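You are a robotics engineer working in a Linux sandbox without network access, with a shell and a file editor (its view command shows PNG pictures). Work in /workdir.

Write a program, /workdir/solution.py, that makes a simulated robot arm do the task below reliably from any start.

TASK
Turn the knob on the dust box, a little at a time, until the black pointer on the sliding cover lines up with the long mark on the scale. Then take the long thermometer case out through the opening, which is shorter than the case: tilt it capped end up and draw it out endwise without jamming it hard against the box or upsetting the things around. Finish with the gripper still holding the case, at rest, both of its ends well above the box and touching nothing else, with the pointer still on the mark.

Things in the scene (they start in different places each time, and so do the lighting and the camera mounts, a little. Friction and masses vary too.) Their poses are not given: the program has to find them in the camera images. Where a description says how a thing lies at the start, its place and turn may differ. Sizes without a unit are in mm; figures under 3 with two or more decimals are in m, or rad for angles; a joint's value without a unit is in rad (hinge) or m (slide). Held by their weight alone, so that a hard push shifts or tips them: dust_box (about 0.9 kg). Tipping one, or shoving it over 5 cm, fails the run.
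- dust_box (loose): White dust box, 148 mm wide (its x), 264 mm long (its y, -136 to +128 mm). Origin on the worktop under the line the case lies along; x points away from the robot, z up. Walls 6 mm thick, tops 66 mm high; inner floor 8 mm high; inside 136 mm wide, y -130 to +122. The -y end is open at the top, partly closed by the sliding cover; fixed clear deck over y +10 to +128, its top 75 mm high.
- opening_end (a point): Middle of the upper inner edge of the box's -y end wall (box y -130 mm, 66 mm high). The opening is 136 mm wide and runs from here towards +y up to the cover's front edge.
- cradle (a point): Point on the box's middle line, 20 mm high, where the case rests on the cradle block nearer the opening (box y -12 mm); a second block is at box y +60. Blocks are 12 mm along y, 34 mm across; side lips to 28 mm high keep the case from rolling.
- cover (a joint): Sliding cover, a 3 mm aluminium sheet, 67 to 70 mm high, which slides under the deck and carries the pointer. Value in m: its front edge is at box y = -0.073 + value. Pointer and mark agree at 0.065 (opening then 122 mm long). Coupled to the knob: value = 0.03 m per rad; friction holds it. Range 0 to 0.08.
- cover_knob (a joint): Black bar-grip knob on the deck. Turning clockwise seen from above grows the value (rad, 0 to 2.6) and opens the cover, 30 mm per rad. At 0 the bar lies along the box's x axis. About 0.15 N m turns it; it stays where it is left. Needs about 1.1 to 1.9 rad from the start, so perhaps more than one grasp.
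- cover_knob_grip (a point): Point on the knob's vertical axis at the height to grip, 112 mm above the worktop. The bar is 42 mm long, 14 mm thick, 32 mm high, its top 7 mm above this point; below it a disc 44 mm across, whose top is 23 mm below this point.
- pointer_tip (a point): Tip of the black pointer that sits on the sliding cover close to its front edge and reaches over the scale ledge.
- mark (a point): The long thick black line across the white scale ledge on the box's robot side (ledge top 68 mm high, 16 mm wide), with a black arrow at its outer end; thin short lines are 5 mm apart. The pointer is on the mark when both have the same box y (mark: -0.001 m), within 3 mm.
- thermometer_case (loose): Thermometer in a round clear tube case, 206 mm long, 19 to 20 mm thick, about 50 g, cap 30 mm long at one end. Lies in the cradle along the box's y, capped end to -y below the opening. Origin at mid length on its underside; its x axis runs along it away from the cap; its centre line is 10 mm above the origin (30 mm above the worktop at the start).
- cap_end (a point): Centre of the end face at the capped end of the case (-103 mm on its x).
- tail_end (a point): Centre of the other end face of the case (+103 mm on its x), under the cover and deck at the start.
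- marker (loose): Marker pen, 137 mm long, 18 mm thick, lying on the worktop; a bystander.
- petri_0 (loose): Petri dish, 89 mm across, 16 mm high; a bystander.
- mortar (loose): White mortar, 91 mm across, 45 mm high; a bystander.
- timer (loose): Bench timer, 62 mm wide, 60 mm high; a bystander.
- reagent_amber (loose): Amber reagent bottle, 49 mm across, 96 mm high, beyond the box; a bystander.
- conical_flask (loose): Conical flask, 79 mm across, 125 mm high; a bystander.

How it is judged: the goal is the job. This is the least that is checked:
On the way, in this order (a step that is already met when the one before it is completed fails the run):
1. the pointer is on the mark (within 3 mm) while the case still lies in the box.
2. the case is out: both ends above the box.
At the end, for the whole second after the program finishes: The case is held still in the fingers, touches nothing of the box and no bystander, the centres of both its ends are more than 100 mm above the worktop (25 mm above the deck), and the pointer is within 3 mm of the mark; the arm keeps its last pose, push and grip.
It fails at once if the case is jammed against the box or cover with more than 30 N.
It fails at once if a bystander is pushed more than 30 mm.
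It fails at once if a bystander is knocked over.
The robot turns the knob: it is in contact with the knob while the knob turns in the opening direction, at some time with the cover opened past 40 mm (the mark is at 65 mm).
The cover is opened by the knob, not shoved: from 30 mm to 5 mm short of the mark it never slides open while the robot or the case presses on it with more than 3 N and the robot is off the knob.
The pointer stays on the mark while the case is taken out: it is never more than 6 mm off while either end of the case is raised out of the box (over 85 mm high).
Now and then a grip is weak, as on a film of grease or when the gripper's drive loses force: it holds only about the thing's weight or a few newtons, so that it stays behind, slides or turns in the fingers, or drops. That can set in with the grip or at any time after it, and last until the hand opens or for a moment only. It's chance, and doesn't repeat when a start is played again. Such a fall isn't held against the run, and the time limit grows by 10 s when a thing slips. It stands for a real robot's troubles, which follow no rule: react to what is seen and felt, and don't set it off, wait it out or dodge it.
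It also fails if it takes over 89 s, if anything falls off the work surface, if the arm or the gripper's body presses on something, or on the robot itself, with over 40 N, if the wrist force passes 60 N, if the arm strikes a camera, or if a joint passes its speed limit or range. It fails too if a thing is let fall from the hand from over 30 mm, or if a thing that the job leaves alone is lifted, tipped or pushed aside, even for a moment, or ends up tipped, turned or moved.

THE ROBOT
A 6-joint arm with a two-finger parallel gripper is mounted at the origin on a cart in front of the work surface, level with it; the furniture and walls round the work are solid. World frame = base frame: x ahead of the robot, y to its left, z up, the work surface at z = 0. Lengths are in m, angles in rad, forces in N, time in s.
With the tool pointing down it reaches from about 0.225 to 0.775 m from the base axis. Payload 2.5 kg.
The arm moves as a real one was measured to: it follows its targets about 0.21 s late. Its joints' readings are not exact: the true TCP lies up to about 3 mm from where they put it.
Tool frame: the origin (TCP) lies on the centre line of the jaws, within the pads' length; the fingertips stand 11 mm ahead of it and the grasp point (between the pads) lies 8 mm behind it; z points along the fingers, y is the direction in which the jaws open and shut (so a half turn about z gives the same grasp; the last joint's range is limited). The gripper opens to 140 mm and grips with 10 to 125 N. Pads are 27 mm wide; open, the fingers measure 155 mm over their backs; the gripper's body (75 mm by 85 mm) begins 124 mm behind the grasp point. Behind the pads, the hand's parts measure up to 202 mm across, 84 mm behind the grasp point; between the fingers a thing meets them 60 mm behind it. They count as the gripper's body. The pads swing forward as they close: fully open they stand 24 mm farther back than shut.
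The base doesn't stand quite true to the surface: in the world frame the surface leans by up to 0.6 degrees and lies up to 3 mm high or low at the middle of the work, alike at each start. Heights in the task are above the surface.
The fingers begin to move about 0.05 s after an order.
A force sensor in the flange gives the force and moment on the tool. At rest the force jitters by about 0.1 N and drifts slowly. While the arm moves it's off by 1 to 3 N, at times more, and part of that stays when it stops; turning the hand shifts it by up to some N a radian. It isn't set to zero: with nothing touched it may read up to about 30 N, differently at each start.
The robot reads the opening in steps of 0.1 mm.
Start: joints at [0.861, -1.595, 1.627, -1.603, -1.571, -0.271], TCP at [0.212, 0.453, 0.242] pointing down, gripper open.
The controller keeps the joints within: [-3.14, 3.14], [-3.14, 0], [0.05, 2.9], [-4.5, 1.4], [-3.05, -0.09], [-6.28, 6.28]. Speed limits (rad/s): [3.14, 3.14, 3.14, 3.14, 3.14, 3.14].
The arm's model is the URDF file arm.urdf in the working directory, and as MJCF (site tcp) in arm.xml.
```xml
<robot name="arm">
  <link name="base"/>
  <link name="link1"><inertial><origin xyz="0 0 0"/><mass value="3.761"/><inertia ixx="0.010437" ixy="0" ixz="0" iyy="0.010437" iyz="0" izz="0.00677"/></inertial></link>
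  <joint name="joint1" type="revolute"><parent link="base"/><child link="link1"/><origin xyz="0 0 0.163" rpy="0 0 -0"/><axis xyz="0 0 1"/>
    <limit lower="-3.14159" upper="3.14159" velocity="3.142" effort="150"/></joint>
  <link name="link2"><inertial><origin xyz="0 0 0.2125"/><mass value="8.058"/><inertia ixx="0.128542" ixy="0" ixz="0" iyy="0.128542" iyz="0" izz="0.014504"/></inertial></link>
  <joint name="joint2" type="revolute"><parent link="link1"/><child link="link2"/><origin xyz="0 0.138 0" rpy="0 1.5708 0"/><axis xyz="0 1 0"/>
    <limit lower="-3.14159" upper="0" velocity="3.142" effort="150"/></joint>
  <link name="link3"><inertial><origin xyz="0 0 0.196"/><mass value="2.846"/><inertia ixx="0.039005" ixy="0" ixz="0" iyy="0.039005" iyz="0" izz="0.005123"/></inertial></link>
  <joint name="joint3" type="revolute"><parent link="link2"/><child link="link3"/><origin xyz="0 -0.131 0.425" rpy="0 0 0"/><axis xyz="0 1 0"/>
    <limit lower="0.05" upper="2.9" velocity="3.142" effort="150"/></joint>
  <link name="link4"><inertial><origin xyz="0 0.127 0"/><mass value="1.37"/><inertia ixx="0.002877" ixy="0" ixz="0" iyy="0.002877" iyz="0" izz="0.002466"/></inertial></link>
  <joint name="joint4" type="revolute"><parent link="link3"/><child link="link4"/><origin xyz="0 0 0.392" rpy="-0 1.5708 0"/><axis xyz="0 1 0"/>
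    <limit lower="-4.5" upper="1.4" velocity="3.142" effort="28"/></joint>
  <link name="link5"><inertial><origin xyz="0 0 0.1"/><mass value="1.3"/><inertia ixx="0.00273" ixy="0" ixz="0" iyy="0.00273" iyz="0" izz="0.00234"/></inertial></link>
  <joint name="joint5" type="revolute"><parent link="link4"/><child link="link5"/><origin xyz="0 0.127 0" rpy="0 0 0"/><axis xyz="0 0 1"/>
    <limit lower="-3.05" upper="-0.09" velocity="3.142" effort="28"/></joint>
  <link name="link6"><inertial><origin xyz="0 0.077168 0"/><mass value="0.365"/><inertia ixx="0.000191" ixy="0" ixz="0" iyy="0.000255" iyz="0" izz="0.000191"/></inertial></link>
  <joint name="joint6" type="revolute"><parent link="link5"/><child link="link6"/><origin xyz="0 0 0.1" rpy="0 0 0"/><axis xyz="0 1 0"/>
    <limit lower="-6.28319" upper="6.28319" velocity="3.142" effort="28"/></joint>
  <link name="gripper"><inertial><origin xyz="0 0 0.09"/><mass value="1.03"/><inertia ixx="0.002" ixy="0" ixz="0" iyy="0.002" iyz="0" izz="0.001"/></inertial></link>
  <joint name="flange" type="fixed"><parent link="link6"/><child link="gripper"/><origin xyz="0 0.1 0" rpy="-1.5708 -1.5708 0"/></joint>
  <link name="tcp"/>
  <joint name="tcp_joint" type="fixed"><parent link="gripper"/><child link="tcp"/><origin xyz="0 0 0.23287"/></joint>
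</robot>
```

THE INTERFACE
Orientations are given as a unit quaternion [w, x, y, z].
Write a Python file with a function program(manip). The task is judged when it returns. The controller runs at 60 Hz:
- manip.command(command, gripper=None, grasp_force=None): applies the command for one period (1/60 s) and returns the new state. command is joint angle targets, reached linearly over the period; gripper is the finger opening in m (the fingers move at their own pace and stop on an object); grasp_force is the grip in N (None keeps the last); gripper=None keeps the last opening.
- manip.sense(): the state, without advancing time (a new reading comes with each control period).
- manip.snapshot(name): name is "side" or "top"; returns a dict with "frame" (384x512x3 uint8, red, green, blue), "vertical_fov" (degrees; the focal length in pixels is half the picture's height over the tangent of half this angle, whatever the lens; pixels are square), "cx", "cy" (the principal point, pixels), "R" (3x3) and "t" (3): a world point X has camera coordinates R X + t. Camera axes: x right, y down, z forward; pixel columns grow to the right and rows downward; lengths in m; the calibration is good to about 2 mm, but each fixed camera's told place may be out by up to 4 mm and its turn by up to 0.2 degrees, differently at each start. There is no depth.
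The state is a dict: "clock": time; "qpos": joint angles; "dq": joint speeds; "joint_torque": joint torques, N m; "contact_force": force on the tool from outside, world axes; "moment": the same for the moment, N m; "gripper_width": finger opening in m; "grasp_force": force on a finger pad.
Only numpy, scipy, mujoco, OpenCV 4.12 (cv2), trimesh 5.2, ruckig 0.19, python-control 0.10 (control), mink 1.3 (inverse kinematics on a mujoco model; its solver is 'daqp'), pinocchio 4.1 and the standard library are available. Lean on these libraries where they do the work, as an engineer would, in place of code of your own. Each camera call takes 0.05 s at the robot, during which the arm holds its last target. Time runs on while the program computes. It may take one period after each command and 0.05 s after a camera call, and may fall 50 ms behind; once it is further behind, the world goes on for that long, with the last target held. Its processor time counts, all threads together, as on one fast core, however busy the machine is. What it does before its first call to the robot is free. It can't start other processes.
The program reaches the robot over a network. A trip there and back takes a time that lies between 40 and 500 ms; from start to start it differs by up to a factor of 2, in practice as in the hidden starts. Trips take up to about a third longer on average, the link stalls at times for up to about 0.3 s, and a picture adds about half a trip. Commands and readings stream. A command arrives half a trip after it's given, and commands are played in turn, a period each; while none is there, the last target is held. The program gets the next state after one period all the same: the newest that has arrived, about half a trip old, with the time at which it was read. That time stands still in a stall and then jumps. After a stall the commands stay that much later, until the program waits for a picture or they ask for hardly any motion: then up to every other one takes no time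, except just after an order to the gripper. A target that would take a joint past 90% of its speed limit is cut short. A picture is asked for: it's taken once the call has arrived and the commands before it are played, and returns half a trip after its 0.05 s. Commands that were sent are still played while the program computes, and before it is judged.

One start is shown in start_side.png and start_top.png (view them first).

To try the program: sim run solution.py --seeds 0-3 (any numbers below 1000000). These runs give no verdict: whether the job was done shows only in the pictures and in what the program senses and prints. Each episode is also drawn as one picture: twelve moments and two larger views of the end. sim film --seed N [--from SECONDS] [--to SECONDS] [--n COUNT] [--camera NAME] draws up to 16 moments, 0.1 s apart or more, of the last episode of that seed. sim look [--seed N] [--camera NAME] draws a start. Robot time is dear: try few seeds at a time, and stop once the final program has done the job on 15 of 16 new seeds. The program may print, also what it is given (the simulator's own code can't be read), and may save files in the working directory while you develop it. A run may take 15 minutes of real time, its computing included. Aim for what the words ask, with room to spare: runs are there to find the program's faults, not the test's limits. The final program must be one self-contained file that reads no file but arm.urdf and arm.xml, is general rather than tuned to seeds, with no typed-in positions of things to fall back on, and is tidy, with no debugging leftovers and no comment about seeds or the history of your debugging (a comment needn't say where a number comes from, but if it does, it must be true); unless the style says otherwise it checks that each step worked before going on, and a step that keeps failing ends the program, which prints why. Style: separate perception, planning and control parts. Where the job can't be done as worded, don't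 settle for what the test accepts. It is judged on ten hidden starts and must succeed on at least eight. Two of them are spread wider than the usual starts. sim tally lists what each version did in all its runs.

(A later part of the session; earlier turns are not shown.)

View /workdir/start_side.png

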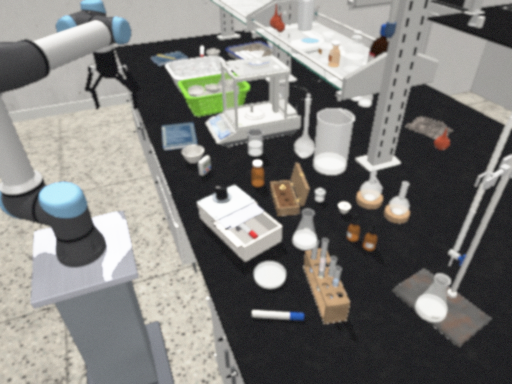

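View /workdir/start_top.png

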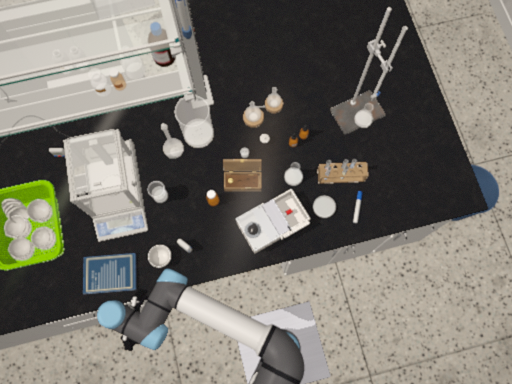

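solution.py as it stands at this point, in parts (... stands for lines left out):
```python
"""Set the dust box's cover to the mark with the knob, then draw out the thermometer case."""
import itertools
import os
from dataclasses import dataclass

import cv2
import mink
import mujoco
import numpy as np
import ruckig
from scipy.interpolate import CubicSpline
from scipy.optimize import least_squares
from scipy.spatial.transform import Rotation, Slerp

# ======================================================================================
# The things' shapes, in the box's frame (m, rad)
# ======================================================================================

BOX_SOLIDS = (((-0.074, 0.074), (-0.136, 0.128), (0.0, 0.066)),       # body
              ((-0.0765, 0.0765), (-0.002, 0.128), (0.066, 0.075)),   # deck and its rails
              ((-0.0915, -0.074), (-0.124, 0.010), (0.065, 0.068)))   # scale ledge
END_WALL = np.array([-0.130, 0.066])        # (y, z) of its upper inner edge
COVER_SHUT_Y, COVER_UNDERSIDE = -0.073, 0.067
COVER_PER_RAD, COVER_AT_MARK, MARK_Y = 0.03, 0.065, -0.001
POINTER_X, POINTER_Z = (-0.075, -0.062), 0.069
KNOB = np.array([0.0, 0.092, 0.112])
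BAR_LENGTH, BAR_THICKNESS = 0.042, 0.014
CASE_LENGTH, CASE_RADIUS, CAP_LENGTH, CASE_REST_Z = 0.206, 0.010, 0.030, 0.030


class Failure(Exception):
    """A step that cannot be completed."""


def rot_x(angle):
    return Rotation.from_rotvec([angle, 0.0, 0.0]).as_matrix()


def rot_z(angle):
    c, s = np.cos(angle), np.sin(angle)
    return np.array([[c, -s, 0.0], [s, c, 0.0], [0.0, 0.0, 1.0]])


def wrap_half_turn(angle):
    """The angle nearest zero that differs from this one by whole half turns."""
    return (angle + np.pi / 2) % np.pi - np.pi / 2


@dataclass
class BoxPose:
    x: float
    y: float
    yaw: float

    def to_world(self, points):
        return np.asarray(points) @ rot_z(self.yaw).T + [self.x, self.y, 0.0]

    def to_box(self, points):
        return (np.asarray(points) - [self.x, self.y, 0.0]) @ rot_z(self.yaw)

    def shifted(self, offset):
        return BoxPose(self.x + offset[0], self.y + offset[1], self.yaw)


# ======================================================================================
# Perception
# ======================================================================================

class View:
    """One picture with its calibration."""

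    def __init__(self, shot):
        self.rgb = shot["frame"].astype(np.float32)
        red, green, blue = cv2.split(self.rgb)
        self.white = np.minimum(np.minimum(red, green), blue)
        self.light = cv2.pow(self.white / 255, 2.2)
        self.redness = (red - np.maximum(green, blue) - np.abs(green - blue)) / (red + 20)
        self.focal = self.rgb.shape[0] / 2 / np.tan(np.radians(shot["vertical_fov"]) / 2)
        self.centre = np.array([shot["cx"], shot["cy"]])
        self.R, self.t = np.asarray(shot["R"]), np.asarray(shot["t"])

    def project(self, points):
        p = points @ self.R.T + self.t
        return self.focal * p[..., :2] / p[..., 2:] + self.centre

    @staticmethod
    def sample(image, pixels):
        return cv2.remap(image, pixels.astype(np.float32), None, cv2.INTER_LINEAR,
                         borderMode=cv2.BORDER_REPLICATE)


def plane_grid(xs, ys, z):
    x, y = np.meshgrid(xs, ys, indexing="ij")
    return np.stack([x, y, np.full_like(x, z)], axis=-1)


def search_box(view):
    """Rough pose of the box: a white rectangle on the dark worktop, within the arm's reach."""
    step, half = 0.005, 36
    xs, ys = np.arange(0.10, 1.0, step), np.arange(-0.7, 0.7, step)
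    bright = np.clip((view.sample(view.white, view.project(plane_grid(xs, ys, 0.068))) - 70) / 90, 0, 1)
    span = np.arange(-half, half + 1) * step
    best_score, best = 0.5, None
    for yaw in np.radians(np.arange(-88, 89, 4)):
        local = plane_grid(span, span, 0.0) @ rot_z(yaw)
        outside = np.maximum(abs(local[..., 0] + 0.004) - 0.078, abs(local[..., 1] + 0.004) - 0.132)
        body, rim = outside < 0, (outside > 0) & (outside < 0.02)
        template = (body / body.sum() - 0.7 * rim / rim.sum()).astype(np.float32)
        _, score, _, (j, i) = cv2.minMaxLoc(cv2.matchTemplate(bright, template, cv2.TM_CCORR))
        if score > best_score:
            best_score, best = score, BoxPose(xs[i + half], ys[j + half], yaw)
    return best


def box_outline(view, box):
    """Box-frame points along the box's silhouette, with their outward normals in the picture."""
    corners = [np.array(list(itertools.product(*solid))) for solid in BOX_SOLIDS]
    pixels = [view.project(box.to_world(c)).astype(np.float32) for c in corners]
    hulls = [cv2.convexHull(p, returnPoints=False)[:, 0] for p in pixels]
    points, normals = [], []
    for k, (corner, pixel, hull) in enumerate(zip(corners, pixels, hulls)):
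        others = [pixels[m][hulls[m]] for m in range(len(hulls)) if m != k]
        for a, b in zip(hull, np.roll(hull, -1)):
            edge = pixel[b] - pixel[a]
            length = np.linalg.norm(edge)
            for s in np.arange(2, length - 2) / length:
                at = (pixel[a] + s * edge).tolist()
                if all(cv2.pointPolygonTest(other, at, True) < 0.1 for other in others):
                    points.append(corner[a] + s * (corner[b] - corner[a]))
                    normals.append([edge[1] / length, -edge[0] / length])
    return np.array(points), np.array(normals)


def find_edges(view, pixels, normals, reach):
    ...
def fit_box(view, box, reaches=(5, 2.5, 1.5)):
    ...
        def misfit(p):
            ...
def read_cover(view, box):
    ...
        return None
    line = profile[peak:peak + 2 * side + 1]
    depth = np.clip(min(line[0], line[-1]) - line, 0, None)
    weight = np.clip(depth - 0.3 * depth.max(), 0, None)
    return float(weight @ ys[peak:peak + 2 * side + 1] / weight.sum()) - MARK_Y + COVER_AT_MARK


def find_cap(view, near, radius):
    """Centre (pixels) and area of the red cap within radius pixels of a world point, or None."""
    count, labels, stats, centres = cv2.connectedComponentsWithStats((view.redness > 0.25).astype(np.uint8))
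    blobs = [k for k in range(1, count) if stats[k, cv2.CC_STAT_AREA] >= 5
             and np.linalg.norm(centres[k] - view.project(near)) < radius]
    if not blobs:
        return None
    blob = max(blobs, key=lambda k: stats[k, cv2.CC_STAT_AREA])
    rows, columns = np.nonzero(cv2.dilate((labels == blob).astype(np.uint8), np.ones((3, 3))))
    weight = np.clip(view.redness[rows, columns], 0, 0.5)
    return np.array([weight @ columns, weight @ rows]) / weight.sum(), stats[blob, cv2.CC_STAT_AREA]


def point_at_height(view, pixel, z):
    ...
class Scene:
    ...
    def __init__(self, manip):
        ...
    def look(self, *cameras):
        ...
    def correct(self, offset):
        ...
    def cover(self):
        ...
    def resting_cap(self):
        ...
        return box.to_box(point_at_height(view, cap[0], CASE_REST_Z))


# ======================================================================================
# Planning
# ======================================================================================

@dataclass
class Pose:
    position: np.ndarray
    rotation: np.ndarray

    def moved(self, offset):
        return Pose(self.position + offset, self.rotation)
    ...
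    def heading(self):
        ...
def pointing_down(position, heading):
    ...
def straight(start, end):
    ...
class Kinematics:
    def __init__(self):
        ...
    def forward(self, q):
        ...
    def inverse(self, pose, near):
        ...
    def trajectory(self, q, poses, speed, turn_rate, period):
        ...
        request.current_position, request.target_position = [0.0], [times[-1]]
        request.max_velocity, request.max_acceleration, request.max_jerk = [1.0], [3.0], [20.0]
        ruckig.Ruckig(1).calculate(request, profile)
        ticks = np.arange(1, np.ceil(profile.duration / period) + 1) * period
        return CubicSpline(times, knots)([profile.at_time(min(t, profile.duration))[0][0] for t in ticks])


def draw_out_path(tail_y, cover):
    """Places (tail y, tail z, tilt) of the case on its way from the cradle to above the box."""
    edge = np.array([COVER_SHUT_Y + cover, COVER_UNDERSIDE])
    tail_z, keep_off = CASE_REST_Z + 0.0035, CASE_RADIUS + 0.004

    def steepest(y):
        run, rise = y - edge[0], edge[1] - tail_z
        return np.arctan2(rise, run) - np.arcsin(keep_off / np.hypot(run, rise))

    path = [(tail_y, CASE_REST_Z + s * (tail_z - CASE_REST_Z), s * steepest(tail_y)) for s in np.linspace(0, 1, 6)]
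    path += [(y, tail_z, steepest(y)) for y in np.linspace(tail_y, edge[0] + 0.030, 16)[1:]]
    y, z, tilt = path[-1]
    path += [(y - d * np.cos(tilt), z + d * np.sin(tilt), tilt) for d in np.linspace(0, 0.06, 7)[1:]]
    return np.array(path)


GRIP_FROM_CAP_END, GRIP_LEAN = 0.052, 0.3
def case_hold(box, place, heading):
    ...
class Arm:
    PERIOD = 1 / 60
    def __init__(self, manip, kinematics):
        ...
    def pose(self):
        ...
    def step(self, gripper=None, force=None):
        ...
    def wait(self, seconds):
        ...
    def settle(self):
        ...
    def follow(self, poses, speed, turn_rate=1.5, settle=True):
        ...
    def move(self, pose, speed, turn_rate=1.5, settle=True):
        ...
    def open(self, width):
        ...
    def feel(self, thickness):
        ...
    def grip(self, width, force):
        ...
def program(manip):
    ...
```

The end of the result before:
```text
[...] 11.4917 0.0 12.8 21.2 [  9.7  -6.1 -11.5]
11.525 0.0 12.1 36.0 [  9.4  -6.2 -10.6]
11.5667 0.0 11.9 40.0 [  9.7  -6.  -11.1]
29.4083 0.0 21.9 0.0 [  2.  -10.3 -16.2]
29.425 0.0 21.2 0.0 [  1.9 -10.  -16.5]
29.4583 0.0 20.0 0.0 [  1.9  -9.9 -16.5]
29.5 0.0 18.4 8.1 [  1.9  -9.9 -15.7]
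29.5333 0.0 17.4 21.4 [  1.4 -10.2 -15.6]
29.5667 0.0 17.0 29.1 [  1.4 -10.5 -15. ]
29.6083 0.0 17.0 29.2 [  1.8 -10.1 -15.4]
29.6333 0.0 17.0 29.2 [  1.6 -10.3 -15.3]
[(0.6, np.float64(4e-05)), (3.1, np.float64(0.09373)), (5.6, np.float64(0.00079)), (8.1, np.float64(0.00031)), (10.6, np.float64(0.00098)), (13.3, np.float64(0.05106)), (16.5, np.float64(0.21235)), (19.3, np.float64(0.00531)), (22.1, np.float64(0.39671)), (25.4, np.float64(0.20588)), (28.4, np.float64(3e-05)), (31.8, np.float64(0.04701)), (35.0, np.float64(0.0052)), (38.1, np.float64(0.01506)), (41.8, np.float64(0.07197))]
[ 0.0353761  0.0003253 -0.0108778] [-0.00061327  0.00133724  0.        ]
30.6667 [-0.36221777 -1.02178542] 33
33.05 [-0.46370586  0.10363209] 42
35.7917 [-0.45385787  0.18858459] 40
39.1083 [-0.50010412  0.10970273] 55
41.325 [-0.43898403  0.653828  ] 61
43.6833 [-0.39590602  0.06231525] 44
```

```bash
cd /workdir; cp solution.py v1.py; python - <<'E'
s=open('v1.py').read()
a=s.index("# ======================================================================================\n# Perception")
b=s.index("def find_cap(")
c=s.index("@dataclass\nclass Pose:")
d=s.index("def draw_out_path")
head='''"""Set the dust box's cover to the mark with the knob, then draw out the thermometer case.

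Perception fits the box's outline in both cameras, and reads the pointer and the red cap
relative to it. Planning turns these into tool paths. Control plays the paths, checks each
step by touch and by camera, and starts a step again from a fresh look if it went wrong.
"""
import itertools
from dataclasses import dataclass, replace

import cv2
import mink
import mujoco
import numpy as np
import ruckig
from scipy.interpolate import CubicSpline
from scipy.optimize import least_squares
from scipy.spatial.transform import Rotation, Slerp

# ======================================================================================
# Geometry: the things' shapes, in the box's frame (m, rad)
# ======================================================================================

# Solids are ((x from, to), (y from, to), (z from, to)).
BODY = ((-0.074, 0.074), (-0.136, 0.128), (0.0, 0.066))
DECK = ((-0.0765, 0.0765), (-0.002, 0.128), (0.066, 0.075))      # with its side rails
LEDGE = ((-0.0915, -0.074), (-0.124, 0.010), (0.065, 0.068))
FLOOR = ((-0.068, 0.068), (-0.130, 0.122), (0.0, 0.008))
BLOCKS = [((-0.017, 0.017), (y - 0.006, y + 0.006), (0.008, 0.020)) for y in (-0.012, 0.060)]
LIPS = [(x, y, (0.020, 0.028)) for x in ((-0.017, -0.011), (0.011, 0.017)) for _, y, _ in BLOCKS]
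COVER_EDGE_Y = -0.008                                            # with the pointer on the mark
COVER = ((-0.074, 0.074), (COVER_EDGE_Y, 0.128), (0.067, 0.070))
KNOB = ((-0.022, 0.022), (0.070, 0.114), (0.075, 0.119))
KNOB_GRIP = np.array([0.0, 0.092, 0.112])
BAR_LENGTH, BAR_THICKNESS = 0.042, 0.014
COVER_PER_RAD, COVER_AT_MARK, MARK_Y = 0.03, 0.065, -0.001
POINTER_X, POINTER_Z = (-0.075, -0.062), 0.069
CRADLE = np.array([0.0, -0.012, 0.030])                          # on the resting case's centre line
CASE_LENGTH, CASE_RADIUS, CAP_LENGTH = 0.206, 0.010, 0.030
UP = np.array([0.0, 0.0, 1.0])


class Failure(Exception):
    """The job cannot go on."""


class Setback(Exception):
    """A step went wrong and can be tried again."""


def rot_x(angle):
    c, s = np.cos(angle), np.sin(angle)
    return np.array([[1.0, 0.0, 0.0], [0.0, c, -s], [0.0, s, c]])


def rot_z(angle):
    c, s = np.cos(angle), np.sin(angle)
    return np.array([[c, -s, 0.0], [s, c, 0.0], [0.0, 0.0, 1.0]])


def wrap_half_turn(angle):
    """The angle nearest zero that differs from this one by whole half turns."""
    return (angle + np.pi / 2) % np.pi - np.pi / 2


def over(solid, points):
    (x0, x1), (y0, y1), _ = solid
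    return (x0 < points[..., 0]) & (points[..., 0] < x1) & (y0 < points[..., 1]) & (points[..., 1] < y1)


def height_below(points):
    """Height of what lies under each point: the worktop or a part of the box."""
    height = np.zeros(points.shape[:-1])
    for solid in (LEDGE, BODY, FLOOR, *BLOCKS, *LIPS):
        height[over(solid, points)] = solid[2][1]
    for solid in (COVER, DECK, KNOB):
        height[over(solid, points) & (points[..., 2] > COVER[2][0])] = solid[2][1]
    return height


@dataclass(frozen=True)
class BoxPose:
    x: float
    y: float
    yaw: float

    def to_world(self, points):
        return np.asarray(points) @ rot_z(self.yaw).T + [self.x, self.y, 0.0]

    def to_box(self, points):
        return (np.asarray(points) - [self.x, self.y, 0.0]) @ rot_z(self.yaw)

    def shifted(self, offset):
        return BoxPose(self.x + offset[0], self.y + offset[1], self.yaw)


@dataclass(frozen=True)
class CasePose:
    """The case in the box's frame. In the cradle its heading and its tilt (cap up) are zero."""
    tail: np.ndarray
    heading: float
    tilt: float

    @classmethod
    def from_cap(cls, cap, heading, tilt):
        return cls(cap - cls(np.zeros(3), heading, tilt).cap, heading, tilt)

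    def point(self, from_cap_end):
        towards_cap = rot_z(self.heading) @ [0.0, -np.cos(self.tilt), np.sin(self.tilt)]
        return self.tail + np.multiply.outer(CASE_LENGTH - from_cap_end, towards_cap)

    @property
    def cap(self):
        return self.point(CAP_LENGTH / 2)

    def gap(self, start=0.0, end=CASE_LENGTH):
        """Least height of a stretch of the case over what lies under it."""
        points = self.point(np.linspace(start, end, 50))
        return (points[:, 2] - height_below(points)).min() - CASE_RADIUS


'''
per=s[a:b].replace("BOX_SOLIDS","(BODY, DECK, LEDGE)")
per2='''@dataclass(frozen=True)
class CapBlob:
    centre: np.ndarray      # pixels
    direction: float        # of its long side in the picture


def find_cap(view, near, radius):
    """The red cap, looked for within radius pixels of a world point; None if it isn't seen."""
    count, labels, stats, centres = cv2.connectedComponentsWithStats((view.redness > 0.25).astype(np.uint8))
    area = stats[:, cv2.CC_STAT_AREA]
    blobs = [k for k in range(1, count) if area[k] >= 8 and np.linalg.norm(centres[k] - view.project(near)) < radius]
    if not blobs:
        return None
    mask = cv2.dilate((labels == max(blobs, key=lambda k: area[k])).astype(np.uint8), np.ones((3, 3)))
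    m = cv2.moments(mask * np.clip(view.redness, 0, 0.5))
    return CapBlob(np.array([m["m10"], m["m01"]]) / m["m00"], np.arctan2(2 * m["mu11"], m["mu20"] - m["mu02"]) / 2)


def sight_line(view, box, pixel):
    """The camera's place and the unit direction through a pixel, in the box's frame."""
    direction = view.R.T @ np.append((pixel - view.centre) / view.focal, 1.0) @ rot_z(box.yaw)
    return box.to_box(-view.R.T @ view.t), direction / np.linalg.norm(direction)


def at_height(line, z):
    eye, direction = line
    return eye + direction * (z - eye[2]) / direction[2]


def triangulate(lines):
    across = [np.eye(3) - np.outer(direction, direction) for _, direction in lines]
    return np.linalg.solve(sum(across), sum(a @ eye for a, (eye, _) in zip(across, lines)))


def resting_case(cap, heading):
    """The case with its cap at this point and its tail half sunk as far as it can."""
    tilts = np.arange(1.2, -0.5, -0.02)
    along = np.linspace(CASE_LENGTH / 2, CASE_LENGTH, 22) - CAP_LENGTH / 2
    towards_tail = np.stack([0 * tilts, np.cos(tilts), -np.sin(tilts)], axis=1) @ rot_z(heading).T
    points = cap + along[None, :, None] * towards_tail[:, None]
    free = (points[..., 2] - height_below(points)).min(axis=1) > CASE_RADIUS - 0.002
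    return CasePose.from_cap(cap, heading, tilts[free.argmax()]) if free.any() else None


def fallen_case(view, box, cap, blob):
    """The resting pose that best fits the cap's direction and the white tube in the picture."""
    def mismatch(case):
        pixels = view.project(box.to_world(case.point(np.linspace(0.04, 0.2, 30))))
        dark = (view.sample(view.white, pixels[None]) < 90).mean()
        du, dv = pixels[-1] - pixels[0]
        return 8 * dark + (wrap_half_turn(np.arctan2(dv, du) - blob.direction) / 0.2) ** 2

    cases = filter(None, (resting_case(cap, heading) for heading in np.radians(np.arange(-180, 180, 2))))
    case = min(cases, key=mismatch, default=None)
    via_cradle = np.arctan2(cap[0] - CRADLE[0], CRADLE[1] - cap[1])
    if case and case.tail[1] > CRADLE[1] and abs(case.heading - via_cradle) < 0.15:
        return resting_case(cap, via_cradle) or case
    return case


class Scene:
    """Keeps track of the box in the robot's frame, allowing for each camera's own offset."""

    def __init__(self, manip):
        self.manip = manip
        self.box = None
        self.views = {}     # camera: its latest picture
        self.seen = {}      # camera: the box's pose as it appears in that picture
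        self.offsets = {}   # camera: true place less apparent place

    def look(self, *cameras):
        """Take pictures and update the box's pose; False if no camera shows the box."""
        self.views = {name: View(self.manip.snapshot(name)) for name in cameras}
        guess = search_box(self.views["top"]) if "top" in cameras else self.box
        self.seen = {}
        for name, view in self.views.items():
            fit = guess and fit_box(view, guess if "top" in cameras else guess.shifted(-self.offset(name)))
            if fit:
                self.seen[name] = guess = fit
        if not self.seen:
            return False
        known = [name for name in self.seen if name in self.offsets] or self.seen
        poses = [self.seen[name].shifted(self.offset(name)) for name in known]
        self.box = BoxPose(*np.mean([[p.x, p.y, p.yaw] for p in poses], axis=0))
        for name, fit in self.seen.items():
            self.offsets.setdefault(name, np.array([self.box.x - fit.x, self.box.y - fit.y, 0.0]))
        return True

    def offset(self, camera):
        return self.offsets.get(camera, np.zeros(3))

    def correct(self, offset):
        """Take in that touch found the box this far from where the cameras put it."""
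        self.box = self.box.shifted(offset)
        self.offsets = {name: old + offset * [1, 1, 0] for name, old in self.offsets.items()}

    def cover(self):
        """The cover's travel in the latest pictures, or None. The top camera sees it better."""
        readings = {name: read_cover(self.views[name], box) for name, box in self.seen.items()}
        print("    dbg cover", readings)
        return next((readings[name] for name in ("top", "side") if readings.get(name) is not None), None)

    def case(self):
        """The pose of the case, lying free, in the latest pictures; None if it isn't seen."""
        blobs = {name: find_cap(self.views[name], box.to_world(CRADLE), 90) for name, box in self.seen.items()}
        lines = {name: sight_line(self.views[name], self.seen[name], blob.centre)
                 for name, blob in blobs.items() if blob}
        if "top" not in lines:
            return None
        level = at_height(lines["top"], CRADLE[2])
        cap = triangulate(list(lines.values())) if "side" in lines else level
        print("    dbg cap", level.round(4), cap.round(4))
        if abs(level[0]) < 0.008 and -0.12 < level[1] < -0.06 and abs(cap[2] - CRADLE[2]) < 0.012:
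            return CasePose.from_cap(level * [0, 1, 1], 0.0, 0.0)
        if "side" not in lines or cap[2] < CRADLE[2] - 0.005:
            cap = at_height(lines["top"], CASE_RADIUS + (FLOOR[2][1] if over(FLOOR, cap) else 0.0))
        return fallen_case(self.views["top"], self.seen["top"], cap, blobs["top"])

    def cap_miss(self, case):
        """How far (pixels) the side camera now sees the cap from where this pose puts it, or None."""
        view = View(self.manip.snapshot("side"))
        expected = self.box.to_world(case.cap) - self.offset("side")
        blob = find_cap(view, expected, 30)
        print("    dbg miss", blob and (blob.centre - view.project(expected)).round(2))
        return blob and blob.centre - view.project(expected)


# ======================================================================================
# Planning
# ======================================================================================

PAD_HALF_WIDTH, FINGERTIP, FINGER_THICKNESS = 0.0135, 0.011, 0.008
CASE_OPENING = 0.042    # of the jaws, around the case
GRIP_LEAN = 0.3         # of the hand towards the cap, so that it is near upright under the cover
FINAL_TILT, FINAL_TAIL_Z = 1.0, 0.155


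'''
plan=s[c:d].replace("@dataclass\n","@dataclass(frozen=True)\n")
rest='''@dataclass(frozen=True)
class Grasp:
    """How the hand holds the case."""
    from_cap_end: float
    lean: float
    lift: float             # of the TCP over the case's centre line
    flipped: bool = False   # by half a turn of the last joint

    def in_box(self, case):
        """The tool's pose in the box's frame."""
        level = pointing_down(np.zeros(3), -np.pi / 2 if self.flipped else np.pi / 2).rotation
        frame = rot_z(case.heading) @ rot_x(-case.tilt)
        return Pose(case.point(self.from_cap_end) + self.lift * frame[:, 2], frame @ rot_x(self.lean) @ level)

    def tool_pose(self, box, case):
        local = self.in_box(case)
        return Pose(box.to_world(local.position), rot_z(box.yaw) @ local.rotation)

    def finger_gap(self, case, margin=0.004):
        """Least height of the open fingertips over the box, as they come down from above."""
        tool = self.in_box(case)
        half_x, half_y = PAD_HALF_WIDTH + margin, CASE_OPENING / 2 + FINGER_THICKNESS + margin
        tips = plane_grid(np.linspace(-half_x, half_x, 9), np.linspace(-half_y, half_y, 17), FINGERTIP)
        tips = tips @ tool.rotation.T + tool.position
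        return (tips[..., 2] - height_below(tips + UP)).min()


def plan_grasp(box, case, hand_heading):
    """A grasp on the tube, near the cap, with room for the fingers; None if there is none."""
    flipped = np.cos(box.yaw + case.heading + np.pi / 2 - hand_heading) < 0
    for lean, lift in ((GRIP_LEAN, 0.0), (0.1, 0.003), (0.1, 0.007)):
        for distance in (0.060, 0.055, 0.050, 0.045, 0.070, 0.080, 0.090, 0.100, 0.015):
            grasp = Grasp(distance, lean, lift, flipped)
            if grasp.finger_gap(case) > 0.0035:
                return grasp
    return None


def blend(start, end, count=6):
    return [CasePose(start.tail + s * (end.tail - start.tail), start.heading, start.tilt + s * (end.tilt - start.tilt))
            for s in np.linspace(0, 1, count + 1)[1:]]


def plan_way_out(case):
    """The case's way out, in three legs: tilt up, draw over the end wall, draw clear and lift.

    Under the cover the tail runs just over the cradle blocks, and the case is tilted as
    steeply as the cover's edge allows, which is what gets the cap over the end wall.
    """
    inside = over(FLOOR, case.tail) and case.tail[2] < COVER[2][0] - CASE_RADIUS and np.cos(case.heading) > 0.5
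    forward = rot_z(case.heading) @ [0.0, 1.0, 0.0]
    start_run = (case.tail[1] - COVER_EDGE_Y) / forward[1] if inside else -np.inf
    last_run = -0.028
    if start_run <= last_run:
        raised = replace(case, tail=case.tail + 0.015 * UP)
        height = FINAL_TAIL_Z + CASE_LENGTH * max(-np.sin(case.tilt), 0.0)
        return blend(case, raised), [], blend(raised, replace(case, tail=case.tail + (height - case.tail[2]) * UP))
    low = max(CRADLE[2] + 0.0035, case.tail[2] + 0.002)

    def place(run):
        """The pose with the tail this far under the cover."""
        z = low + np.interp(run, [last_run, 0.03], [0.010, 0.0])
        keep_off = CASE_RADIUS + np.interp(run, [0.02, 0.07], [0.009, 0.004])
        rise = COVER[2][0] - z
        tilt = np.arctan2(rise, run) - np.arcsin(min(keep_off / np.hypot(run, rise), 1.0))
        tail = case.tail + (run - start_run) * forward + (z - case.tail[2]) * UP
        return CasePose(tail, case.heading, min(tilt, FINAL_TILT))

    pause_run = min(start_run, 0.042)
    draw = [place(run) for run in np.linspace(start_run, pause_run, 12)[1:]] if start_run > pause_run else []
    clear = [place(run) for run in np.linspace(pause_run, last_run, 12)[1:]]
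    top = CasePose(clear[-1].tail + (FINAL_TAIL_Z - clear[-1].tail[2]) * UP, case.heading, FINAL_TILT)
    return blend(case, place(start_run)), draw, clear + blend(clear[-1], top, 10)


def plan_set_down(case, grasp):
    """Lower the capped end until the case lies just over the cradle or the end wall."""
    way = [case]
    while way[-1].tilt > 0.0:
        lower = replace(case, tilt=way[-1].tilt - 0.01)
        if lower.gap(end=0.15) < 0.005 or grasp.finger_gap(lower) < 0.004:
            break
        way.append(lower)
    return way


# ======================================================================================
# Control
# ======================================================================================

class Arm:
    """Streams joint and gripper targets, and keeps the latest state."""
    PERIOD = 1 / 60

    def __init__(self, manip, kinematics):
        self.manip, self.kinematics = manip, kinematics
        self.state = manip.sense()
        self.target = self.home = np.array(self.state["qpos"])

    @property
    def pose(self):
        return self.kinematics.forward(self.target)

    @property
    def width(self):
        return self.state["gripper_width"]

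    def step(self, gripper=None, force=None):
        self.state = self.manip.command(self.target, gripper, force)
        return self.state

    def wait(self, seconds):
        return [self.step() for _ in range(round(seconds / self.PERIOD))]

    def wait_for(self, condition, seconds=2.0):
        return any(condition(self.step()) for _ in range(round(seconds / self.PERIOD)))

    def settle(self):
        if not self.wait_for(lambda s: abs(s["qpos"] - self.target).max() < 1e-3 and abs(s["dq"]).max() < 0.015, 3.0):
            raise Setback("the arm did not get to its target")

    def follow(self, poses, speed, turn_rate=1.5, force_limit=20.0, check=None):
        """Move through the poses. Backs off if the hand meets a force; check may raise a Setback."""
        zero = self.state["contact_force"]
        for self.target in self.kinematics.trajectory(self.target, poses, speed, turn_rate, self.PERIOD):
            self.step()
            force = np.linalg.norm(self.state["contact_force"] - zero)
            if force > force_limit:
                self.back_off()
                raise Setback(f"the hand met a force of {force:.0f} N")
            if check:
                check()

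    def back_off(self):
        """Return to where the arm was when the latest state was read."""
        for self.target in np.linspace(self.target, self.state["qpos"], 20):
            self.step()
        self.wait(0.5)

    def move(self, pose, speed, turn_rate=1.5, force_limit=20.0):
        self.follow(straight(self.pose, pose), speed, turn_rate, force_limit)

    def rise(self, z):
        pose = self.pose
        self.move(pose.moved(max(z - pose.position[2], 0.0) * UP), 0.2, force_limit=30.0)

    def go_home(self):
        way = [self.kinematics.forward(q) for q in np.linspace(self.target, self.home, 12)[1:]]
        self.follow(way, 0.5, 2.0, force_limit=40.0)

    def open(self, width):
        self.step(width)
        if not self.wait_for(lambda s: abs(s["gripper_width"] - width) < 0.004):
            raise Setback("the fingers did not get to their opening")

    def grip(self, thickness, force):
        """Close gently on a thing; whether it is then held firmly."""
        for order in np.arange(self.width, thickness - 0.004, -0.04 * self.PERIOD):
            self.step(order, force)
        self.step(0.0, force)
        self.wait_for(lambda s: s["grasp_force"] > 0.8 * force, 1.2)
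        self.wait(0.1)
        return self.holds(thickness) and self.firm(force)

    def holds(self, thickness):
        return -0.005 < self.width - thickness < 0.002

    def firm(self, force):
        return self.state["grasp_force"] > 0.5 * force

    def feel(self, thickness):
        """Close slowly until a pad touches, and open again: how far off the jaws' middle the thing is."""
        self.settle()
        axis, start = self.pose.rotation[:, 1], self.width
        zero = np.mean([s["contact_force"] @ axis for s in self.wait(0.15)])
        for tick in range(240):
            self.step(max(start - 0.014 * tick * self.PERIOD, thickness - 0.003), 10.0)
            if self.state["grasp_force"] > 0.3:
                slack = max(self.width - thickness, 0.0)
                push = np.mean([self.step(start)["contact_force"] @ axis for _ in range(8)]) - zero
                print("    dbg feel", round(push, 2), round(slack / 2, 4))
                return np.sign(push) * axis * slack / 2
        raise Setback("the fingers did not find the knob")


class Job:
    TRAVEL_Z = 0.19
    KNOB_FORCE, CASE_FORCE = 40.0, 30.0
    KNOB_STEP = 0.5
    POINTER_TOLERANCE = 0.003
    TRIES = 4

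    def __init__(self, manip):
        kinematics = Kinematics()
        self.arm, self.scene = Arm(manip, kinematics), Scene(manip)

    def say(self, text):
        print(f"{self.arm.state['clock']:5.1f} s  {text}")

    def run(self):
        """Look, then do whichever step is still to do, until the case is out."""
        tries = {"setting the cover": 0, "taking the case out": 0}
        while True:
            cover = self.survey()
            on_mark = abs(cover - COVER_AT_MARK) < self.POINTER_TOLERANCE
            step = "taking the case out" if on_mark else "setting the cover"
            tries[step] += 1
            if tries[step] > self.TRIES:
                raise Failure(f"{step} failed {self.TRIES} times")
            try:
                if on_mark:
                    return self.take_case_out()
                self.set_cover(cover)
            except Setback as setback:
                self.say(f"{step}: {setback}")
            self.withdraw()

    def survey(self):
        """With the arm out of the way, find the box and return the cover's travel."""
        for _ in range(self.TRIES):
            cover = self.scene.cover() if self.scene.look("top", "side") else None
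            if cover is not None:
                self.say(f"the pointer is seen {1000 * (cover - COVER_AT_MARK):+.1f} mm from the mark")
                print("    dbg", self.scene.box, self.scene.offsets)
                return cover
        raise Failure("the box or its pointer cannot be seen")

    def withdraw(self):
        self.arm.open(max(self.arm.width, CASE_OPENING))
        self.arm.rise(max(self.TRAVEL_Z, self.arm.pose.position[2] + 0.07))
        self.arm.go_home()

    def approach(self, pose, opening):
        """Travel to above a pose and come straight down to it."""
        self.arm.step(opening)
        self.arm.move(pose.moved(max(self.TRAVEL_Z - pose.position[2], 0.06) * UP), 0.45, force_limit=40.0)
        self.arm.move(pose.moved(0.025 * UP), 0.18)
        self.arm.move(pose, 0.05, force_limit=10.0)

    # ---- the knob ----

    def at_knob(self, heading):
        return pointing_down(self.scene.box.to_world(KNOB_GRIP), heading)

    def centre_on_knob(self, angle):
        """Feel for the bar's ends and then its sides; returns the hand's heading, along the bar."""
        arm, scene = self.arm, self.scene
        now = arm.pose.heading
        heading = now + wrap_half_turn(scene.box.yaw - angle - np.pi / 2 - now)
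        self.approach(self.at_knob(heading), BAR_LENGTH + 0.030)
        scene.correct(arm.feel(BAR_LENGTH))
        arm.wait_for(lambda s: s["grasp_force"] < 0.1)
        heading += np.pi / 2
        arm.move(self.at_knob(heading), 0.1)
        arm.open(BAR_THICKNESS + 0.027)
        scene.correct(arm.feel(BAR_THICKNESS))
        scene.look("side")
        arm.move(self.at_knob(heading), 0.05)
        arm.settle()
        return heading

    def set_cover(self, cover):
        """Turn the knob in small steps. With the pads flat on the bar, the hand's heading is its angle."""
        arm, scene = self.arm, self.scene
        angle = cover / COVER_PER_RAD
        heading = self.centre_on_knob(angle)
        arm.grip(BAR_THICKNESS, self.KNOB_FORCE)
        for _ in range(10):
            if not (arm.holds(BAR_THICKNESS) and arm.firm(self.KNOB_FORCE)):
                self.say("the grip on the knob is weak: gripping again")
                arm.open(BAR_THICKNESS + 0.020)
                if not arm.grip(BAR_THICKNESS, self.KNOB_FORCE):
                    raise Setback("no firm grip on the knob")
            seen = scene.cover() if scene.look("side") else None
            angle += wrap_half_turn(scene.box.yaw - heading - angle)
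            if seen is not None and abs(seen - angle * COVER_PER_RAD) > 0.008:
                raise Setback("the pointer does not follow the hand")
            left = COVER_AT_MARK / COVER_PER_RAD - angle
            print("    dbg hand", round(angle * COVER_PER_RAD, 4), arm.width)
            if abs(left) < 0.015:
                self.say(f"the knob is set, {-1000 * left * COVER_PER_RAD:+.1f} mm from the mark by the hand's angle")
                return
            heading -= left / np.ceil(abs(left) / self.KNOB_STEP)
            arm.move(pointing_down(arm.pose.position, heading), 0.05, 0.9)
            arm.settle()
        raise Setback("the knob does not come to its angle")

    # ---- the case ----

    def check_held(self):
        if not self.arm.holds(2 * CASE_RADIUS):
            raise Setback("the case has left the fingers")

    def check_firm(self):
        self.check_held()
        if not self.arm.firm(self.CASE_FORCE):
            raise Setback("the grip has lost its force")

    def carry(self, grasp, way, speed, turn_rate, check):
        """Move the held case along a way; returns how far off its cap is then seen (pixels)."""
        self.arm.follow([grasp.tool_pose(self.scene.box, case) for case in way], speed, turn_rate, 14.0, check)
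        self.arm.settle()
        miss = self.scene.cap_miss(way[-1])
        self.arm.step()
        check()
        if miss is None:
            raise Setback("the cap is not seen at the hand")
        return miss

    def take_case_out(self):
        arm, scene = self.arm, self.scene
        case = scene.case()
        if case is None:
            raise Setback("the case cannot be seen")
        grasp = plan_grasp(scene.box, case, arm.pose.heading)
        print("    dbg", case, grasp)
        if grasp is None:
            raise Setback("there is no room for the fingers around the case")
        tilt, draw, lift = plan_way_out(case)
        self.approach(grasp.tool_pose(scene.box, case), CASE_OPENING)
        arm.settle()
        if not arm.grip(2 * CASE_RADIUS, self.CASE_FORCE):
            raise Setback("no firm grip on the case")
        try:
            first = self.carry(grasp, tilt, 0.04, 0.4, self.check_firm)
            if np.linalg.norm(first) > 3.5:
                raise Setback("the case did not rise with the hand")
            if draw and np.linalg.norm(self.carry(grasp, draw, 0.04, 0.4, self.check_firm) - first) > 1.1:
                raise Setback("the case has slipped in the fingers")
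        except Setback:
            self.set_down(grasp, [case] + tilt + draw)
            raise
        miss = self.carry(grasp, lift, 0.09, 0.6, self.check_held)
        if np.linalg.norm(miss - first) > 3.0 or not arm.firm(self.CASE_FORCE):
            self.secure(grasp, lift[-1])
        self.confirm_pointer()
        self.say("the case is out and held")

    def set_down(self, grasp, way):
        """Lay a case that is still in the fingers back on the box, from wherever on its way it is."""
        if not self.arm.holds(2 * CASE_RADIUS):
            return
        here = self.scene.box.to_box(self.arm.pose.position)
        case = min(way, key=lambda c: np.linalg.norm(grasp.in_box(c).position - here))
        self.arm.follow([grasp.tool_pose(self.scene.box, c) for c in plan_set_down(case, grasp)], 0.04, 0.4, 12.0)
        self.arm.settle()

    def secure(self, grasp, case):
        """The case has shifted after leaving the box: lift it so that it may hang, and see that it rests."""
        self.say("the case has shifted in the fingers: lifting it higher")
        extra = CASE_LENGTH + 0.12 - grasp.in_box(case).position[2]
        higher = replace(case, tail=case.tail + max(extra, 0.0) * UP)
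        miss = self.carry(grasp, blend(case, higher), 0.09, 0.6, self.check_held)
        for _ in range(self.TRIES):
            before, miss = miss, self.carry(grasp, [higher], 0.09, 0.6, self.check_held)
            if np.linalg.norm(miss - before) < 0.3:
                return
        raise Failure("the case keeps sliding in the fingers")

    def confirm_pointer(self):
        cover = self.scene.cover() if self.scene.look("side") else None
        self.arm.step()
        self.check_held()
        if cover is not None and abs(cover - COVER_AT_MARK) > 2 * self.POINTER_TOLERANCE:
            raise Failure("the pointer has left the mark")


def program(manip):
    try:
        Job(manip).run()
    except (Failure, Setback) as reason:
        print(f"stopped: {reason}")
'''
open('solution.py','w').write(head+per+per2+plan+rest)
E
python - <<'E'
import pickle,glob,numpy as np,time
import solution as S
class M:
    def snapshot(s,n): return dict(s.d[:2])[n]
for fn in sorted(glob.glob('data/g_*')):
    m=M();m.d=pickle.load(open(fn,'rb'));sc=S.Scene(m);t=time.process_time();sc.look('top','side');sc.cover();c=sc.case();g=S.plan_grasp(sc.box,c,1.1);print(c,g,g.finger_gap(c),time.process_time()-t)
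for leg in S.plan_way_out(c):
    print()
    for p in leg: print(p.tail.round(4),round(p.tilt,3),p.point(0).round(4),g.in_box(p).position.round(4),round(p.gap(),4),round(g.finger_gap(p),4))
for leg in S.plan_way_out(c)[:2]: print(S.plan_set_down(leg[-1],g)[-1])
E
```

```text
    dbg cover {'top': 0.011586450735775584, 'side': 0.008287586857554}
    dbg cap [-0.0013 -0.0812  0.03  ] [-0.0014 -0.0809  0.033 ]
CasePose(tail=array([-0.        ,  0.10978711,  0.03      ]), heading=0.0, tilt=0.0) Grasp(from_cap_end=0.055, lean=0.3, lift=0.0, flipped=np.False_) 0.006319695003044919 0.22843858900000003
    dbg cover {'top': 0.015670571960320415, 'side': 0.01218817570705033}
    dbg cap [-0.0035 -0.0848  0.03  ] [-0.0035 -0.0844  0.0365]
CasePose(tail=array([-0.        ,  0.10623303,  0.03      ]), heading=0.0, tilt=0.0) Grasp(from_cap_end=0.06, lean=0.3, lift=0.0, flipped=np.False_) 0.006319695003044919 0.19757853300000017
    dbg cover {'top': 0.018741771367183545, 'side': 0.01898631790527213}
    dbg cap [-0.0019 -0.0919  0.03  ] [-0.0027 -0.0914  0.0376]
CasePose(tail=array([-0.        ,  0.09911424,  0.03      ]), heading=0.0, tilt=0.0) Grasp(from_cap_end=0.06, lean=0.3, lift=0.0, flipped=np.False_) 0.006319695003044919 0.18246188600000002
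    dbg cover {'top': 0.02370834500541471, 'side': 0.021754225408664965}
    dbg cap [-0.0026 -0.0858  0.03  ] [-0.0037 -0.0854  0.0364]
CasePose(tail=array([-0.        ,  0.10521751,  0.03      ]), heading=0.0, tilt=0.0) Grasp(from_cap_end=0.06, lean=0.3, lift=0.0, flipped=np.False_) 0.006319695003044919 0.15024216300000015
    dbg cover {'top': 0.020375391004187185, 'side': 0.01960057876230005}
    dbg cap [-0.0019 -0.0821  0.03  ] [-0.0017 -0.0817  0.0345]
CasePose(tail=array([-0.        ,  0.10886586,  0.03      ]), heading=0.0, tilt=0.0) Grasp(from_cap_end=0.055, lean=0.3, lift=0.0, flipped=np.False_) 0.006319695003044919 0.18033568900000008
    dbg cover {'top': 0.021635746924810552, 'side': 0.01850227832718008}
    dbg cap [-0.0029 -0.0882  0.03  ] [-0.0052 -0.0876  0.0368]
CasePose(tail=array([-0.        ,  0.10281162,  0.03      ]), heading=0.0, tilt=0.0) Grasp(from_cap_end=0.06, lean=0.3, lift=0.0, flipped=np.False_) 0.006319695003045141 0.2143795019999999
    dbg cover {'top': 0.026151875236006525, 'side': 0.023839490783552734}
    dbg cap [-0.0024 -0.0822  0.03  ] [-0.0022 -0.0821  0.0372]
CasePose(tail=array([-0.        ,  0.10881466,  0.03      ]), heading=0.0, tilt=0.0) Grasp(from_cap_end=0.055, lean=0.3, lift=0.0, flipped=np.False_) 0.006319695003044919 0.22890869700000005
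    dbg cover {'top': 0.02585569877679777, 'side': 0.02315224183758731}
    dbg cap [-0.0019 -0.082   0.03  ] [-0.0021 -0.0818  0.0365]
CasePose(tail=array([-0.        ,  0.10899869,  0.03      ]), heading=0.0, tilt=0.0) Grasp(from_cap_end=0.055, lean=0.3, lift=0.0, flipped=np.False_) 0.006319695003044919 0.234325927
    dbg cover {'top': 0.024573581180474112, 'side': 0.022179094350666215}
    dbg cap [-0.003  -0.0883  0.03  ] [-0.0052 -0.0877  0.0388]
CasePose(tail=array([-0.        ,  0.10274221,  0.03      ]), heading=0.0, tilt=0.0) Grasp(from_cap_end=0.06, lean=0.3, lift=0.0, flipped=np.False_) 0.006319695003044919 0.23805031799999998
    dbg cover {'top': 0.01015558368400614, 'side': 0.007152837298668932}
    dbg cap [-0.0023 -0.089   0.03  ] [-0.0043 -0.0887  0.039 ]
CasePose(tail=array([-0.        ,  0.10200227,  0.03      ]), heading=0.0, tilt=0.0) Grasp(from_cap_end=0.06, lean=0.3, lift=0.0, flipped=np.False_) 0.006319695003044919 0.21456205599999922

[0.     0.102  0.0306] 0.029 [ 0.     -0.1039  0.0365] [ 0.     -0.0439  0.0348] 0.0017 0.0115
[0.     0.102  0.0312] 0.058 [ 0.     -0.1037  0.0431] [ 0.     -0.0438  0.0396] 0.0034 0.0167
[0.     0.102  0.0318] 0.087 [ 0.     -0.1032  0.0496] [ 0.     -0.0434  0.0444] 0.005 0.022
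[0.     0.102  0.0323] 0.116 [ 0.     -0.1026  0.0561] [ 0.     -0.043   0.0492] 0.0067 0.0272
[0.     0.102  0.0329] 0.145 [ 0.     -0.1018  0.0626] [ 0.     -0.0425  0.054 ] 0.0084 0.0324
[0.     0.102  0.0335] 0.174 [ 0.     -0.1009  0.0691] [ 0.     -0.0418  0.0587] 0.01 0.0376

[0.     0.0958 0.0335] 0.183 [ 0.     -0.1067  0.0711] [ 0.     -0.0477  0.0601] 0.0096 0.0392
[0.     0.0896 0.0335] 0.194 [ 0.     -0.1125  0.0733] [ 0.     -0.0536  0.0617] 0.0084 0.0409
[0.     0.0835 0.0335] 0.207 [ 0.     -0.1182  0.0758] [ 0.     -0.0594  0.0635] 0.0078 0.0429
[0.     0.0773 0.0335] 0.221 [ 0.     -0.1237  0.0786] [ 0.     -0.0652  0.0655] 0.0063 0.0451
[0.     0.0711 0.0335] 0.237 [ 0.     -0.1292  0.0819] [ 0.     -0.0708  0.0678] 0.0055 0.0477
[0.     0.0649 0.0335] 0.255 [ 0.     -0.1344  0.0855] [ 0.     -0.0764  0.0704] 0.0035 0.0506
[0.     0.0587 0.0335] 0.272 [ 0.     -0.1397  0.0889] [ 0.     -0.0819  0.0728] 0.0035 0.0533
[0.     0.0525 0.0335] 0.288 [ 0.     -0.145   0.0919] [ 0.     -0.0875  0.0749] 0.0124 0.0557
[0.     0.0464 0.0335] 0.306 [ 0.     -0.1501  0.0956] [ 0.     -0.0929  0.0775] 0.0132 0.0584
[0.     0.0402 0.0335] 0.328 [ 0.     -0.1548  0.0999] [ 0.     -0.098   0.0806] 0.0155 0.0611
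[0.     0.034  0.0335] 0.355 [ 0.     -0.1591  0.1052] [ 0.     -0.1029  0.0843] 0.0155 0.0643

[0.     0.0276 0.0335] 0.39 [ 0.     -0.1629  0.1118] [ 0.     -0.1074  0.089 ] 0.0155 0.0685
[0.     0.0213 0.0336] 0.431 [ 0.     -0.1658  0.1198] [ 0.     -0.1113  0.0947] 0.0156 0.0201
[0.     0.0149 0.0347] 0.461 [ 0.     -0.1696  0.1264] [ 0.     -0.1158  0.0997] 0.0159 0.0249
[0.     0.0085 0.0358] 0.515 [ 0.     -0.1708  0.1372] [ 0.     -0.1185  0.1077] 0.0141 0.0337
[0.     0.0022 0.0369] 0.603 [ 0.     -0.1675  0.1538] [ 0.     -0.1181  0.1197] 0.0141 0.0472
[ 0.     -0.0042  0.038 ] 0.732 [ 0.     -0.1574  0.1758] [ 0.     -0.1127  0.1356] 0.0108 0.067
[ 0.     -0.0105  0.0391] 0.916 [ 0.     -0.136   0.2025] [ 0.     -0.0994  0.1549] 0.0091 0.1278
[ 0.     -0.0169  0.0402] 1.0 [ 0.     -0.1282  0.2136] [ 0.     -0.0958  0.1631] 0.0102 0.1354
[ 0.     -0.0233  0.0413] 1.0 [ 0.     -0.1346  0.2146] [ 0.     -0.1022  0.1642] 0.0233 0.1365
[ 0.     -0.0296  0.0424] 1.0 [ 0.     -0.1409  0.2157] [ 0.     -0.1085  0.1653] 0.0244 0.1376
[ 0.     -0.036   0.0435] 1.0 [ 0.     -0.1473  0.2168] [ 0.     -0.1149  0.1664] 0.0255 0.1004
[ 0.     -0.036   0.0546] 1.0 [ 0.     -0.1473  0.228 ] [ 0.     -0.1149  0.1775] 0.0366 0.1115
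[ 0.     -0.036   0.0658] 1.0 [ 0.     -0.1473  0.2391] [ 0.     -0.1149  0.1887] 0.0478 0.1227
[ 0.    -0.036  0.077] 1.0 [ 0.     -0.1473  0.2503] [ 0.     -0.1149  0.1998] 0.059 0.1338
[ 0.     -0.036   0.0881] 1.0 [ 0.     -0.1473  0.2614] [ 0.     -0.1149  0.211 ] 0.0701 0.145
[ 0.     -0.036   0.0992] 1.0 [ 0.     -0.1473  0.2726] [ 0.     -0.1149  0.2221] 0.0812 0.1561
[ 0.     -0.036   0.1104] 1.0 [ 0.     -0.1473  0.2837] [ 0.     -0.1149  0.2333] 0.0924 0.1673
[ 0.     -0.036   0.1216] 1.0 [ 0.     -0.1473  0.2949] [ 0.     -0.1149  0.2444] 0.1036 0.1784
[ 0.     -0.036   0.1327] 1.0 [ 0.     -0.1473  0.306 ] [ 0.     -0.1149  0.2556] 0.1147 0.1896
[ 0.     -0.036   0.1438] 1.0 [ 0.     -0.1473  0.3172] [ 0.     -0.1149  0.2667] 0.1258 0.2007
[ 0.    -0.036  0.155] 1.0 [ 0.     -0.1473  0.3283] [ 0.     -0.1149  0.2779] 0.137 0.2119
CasePose(tail=array([0.        , 0.10200227, 0.0335    ]), heading=0.0, tilt=np.float64(0.02356364902908724))
CasePose(tail=array([0.    , 0.034 , 0.0335]), heading=0.0, tilt=np.float64(0.2852422623847602))
```

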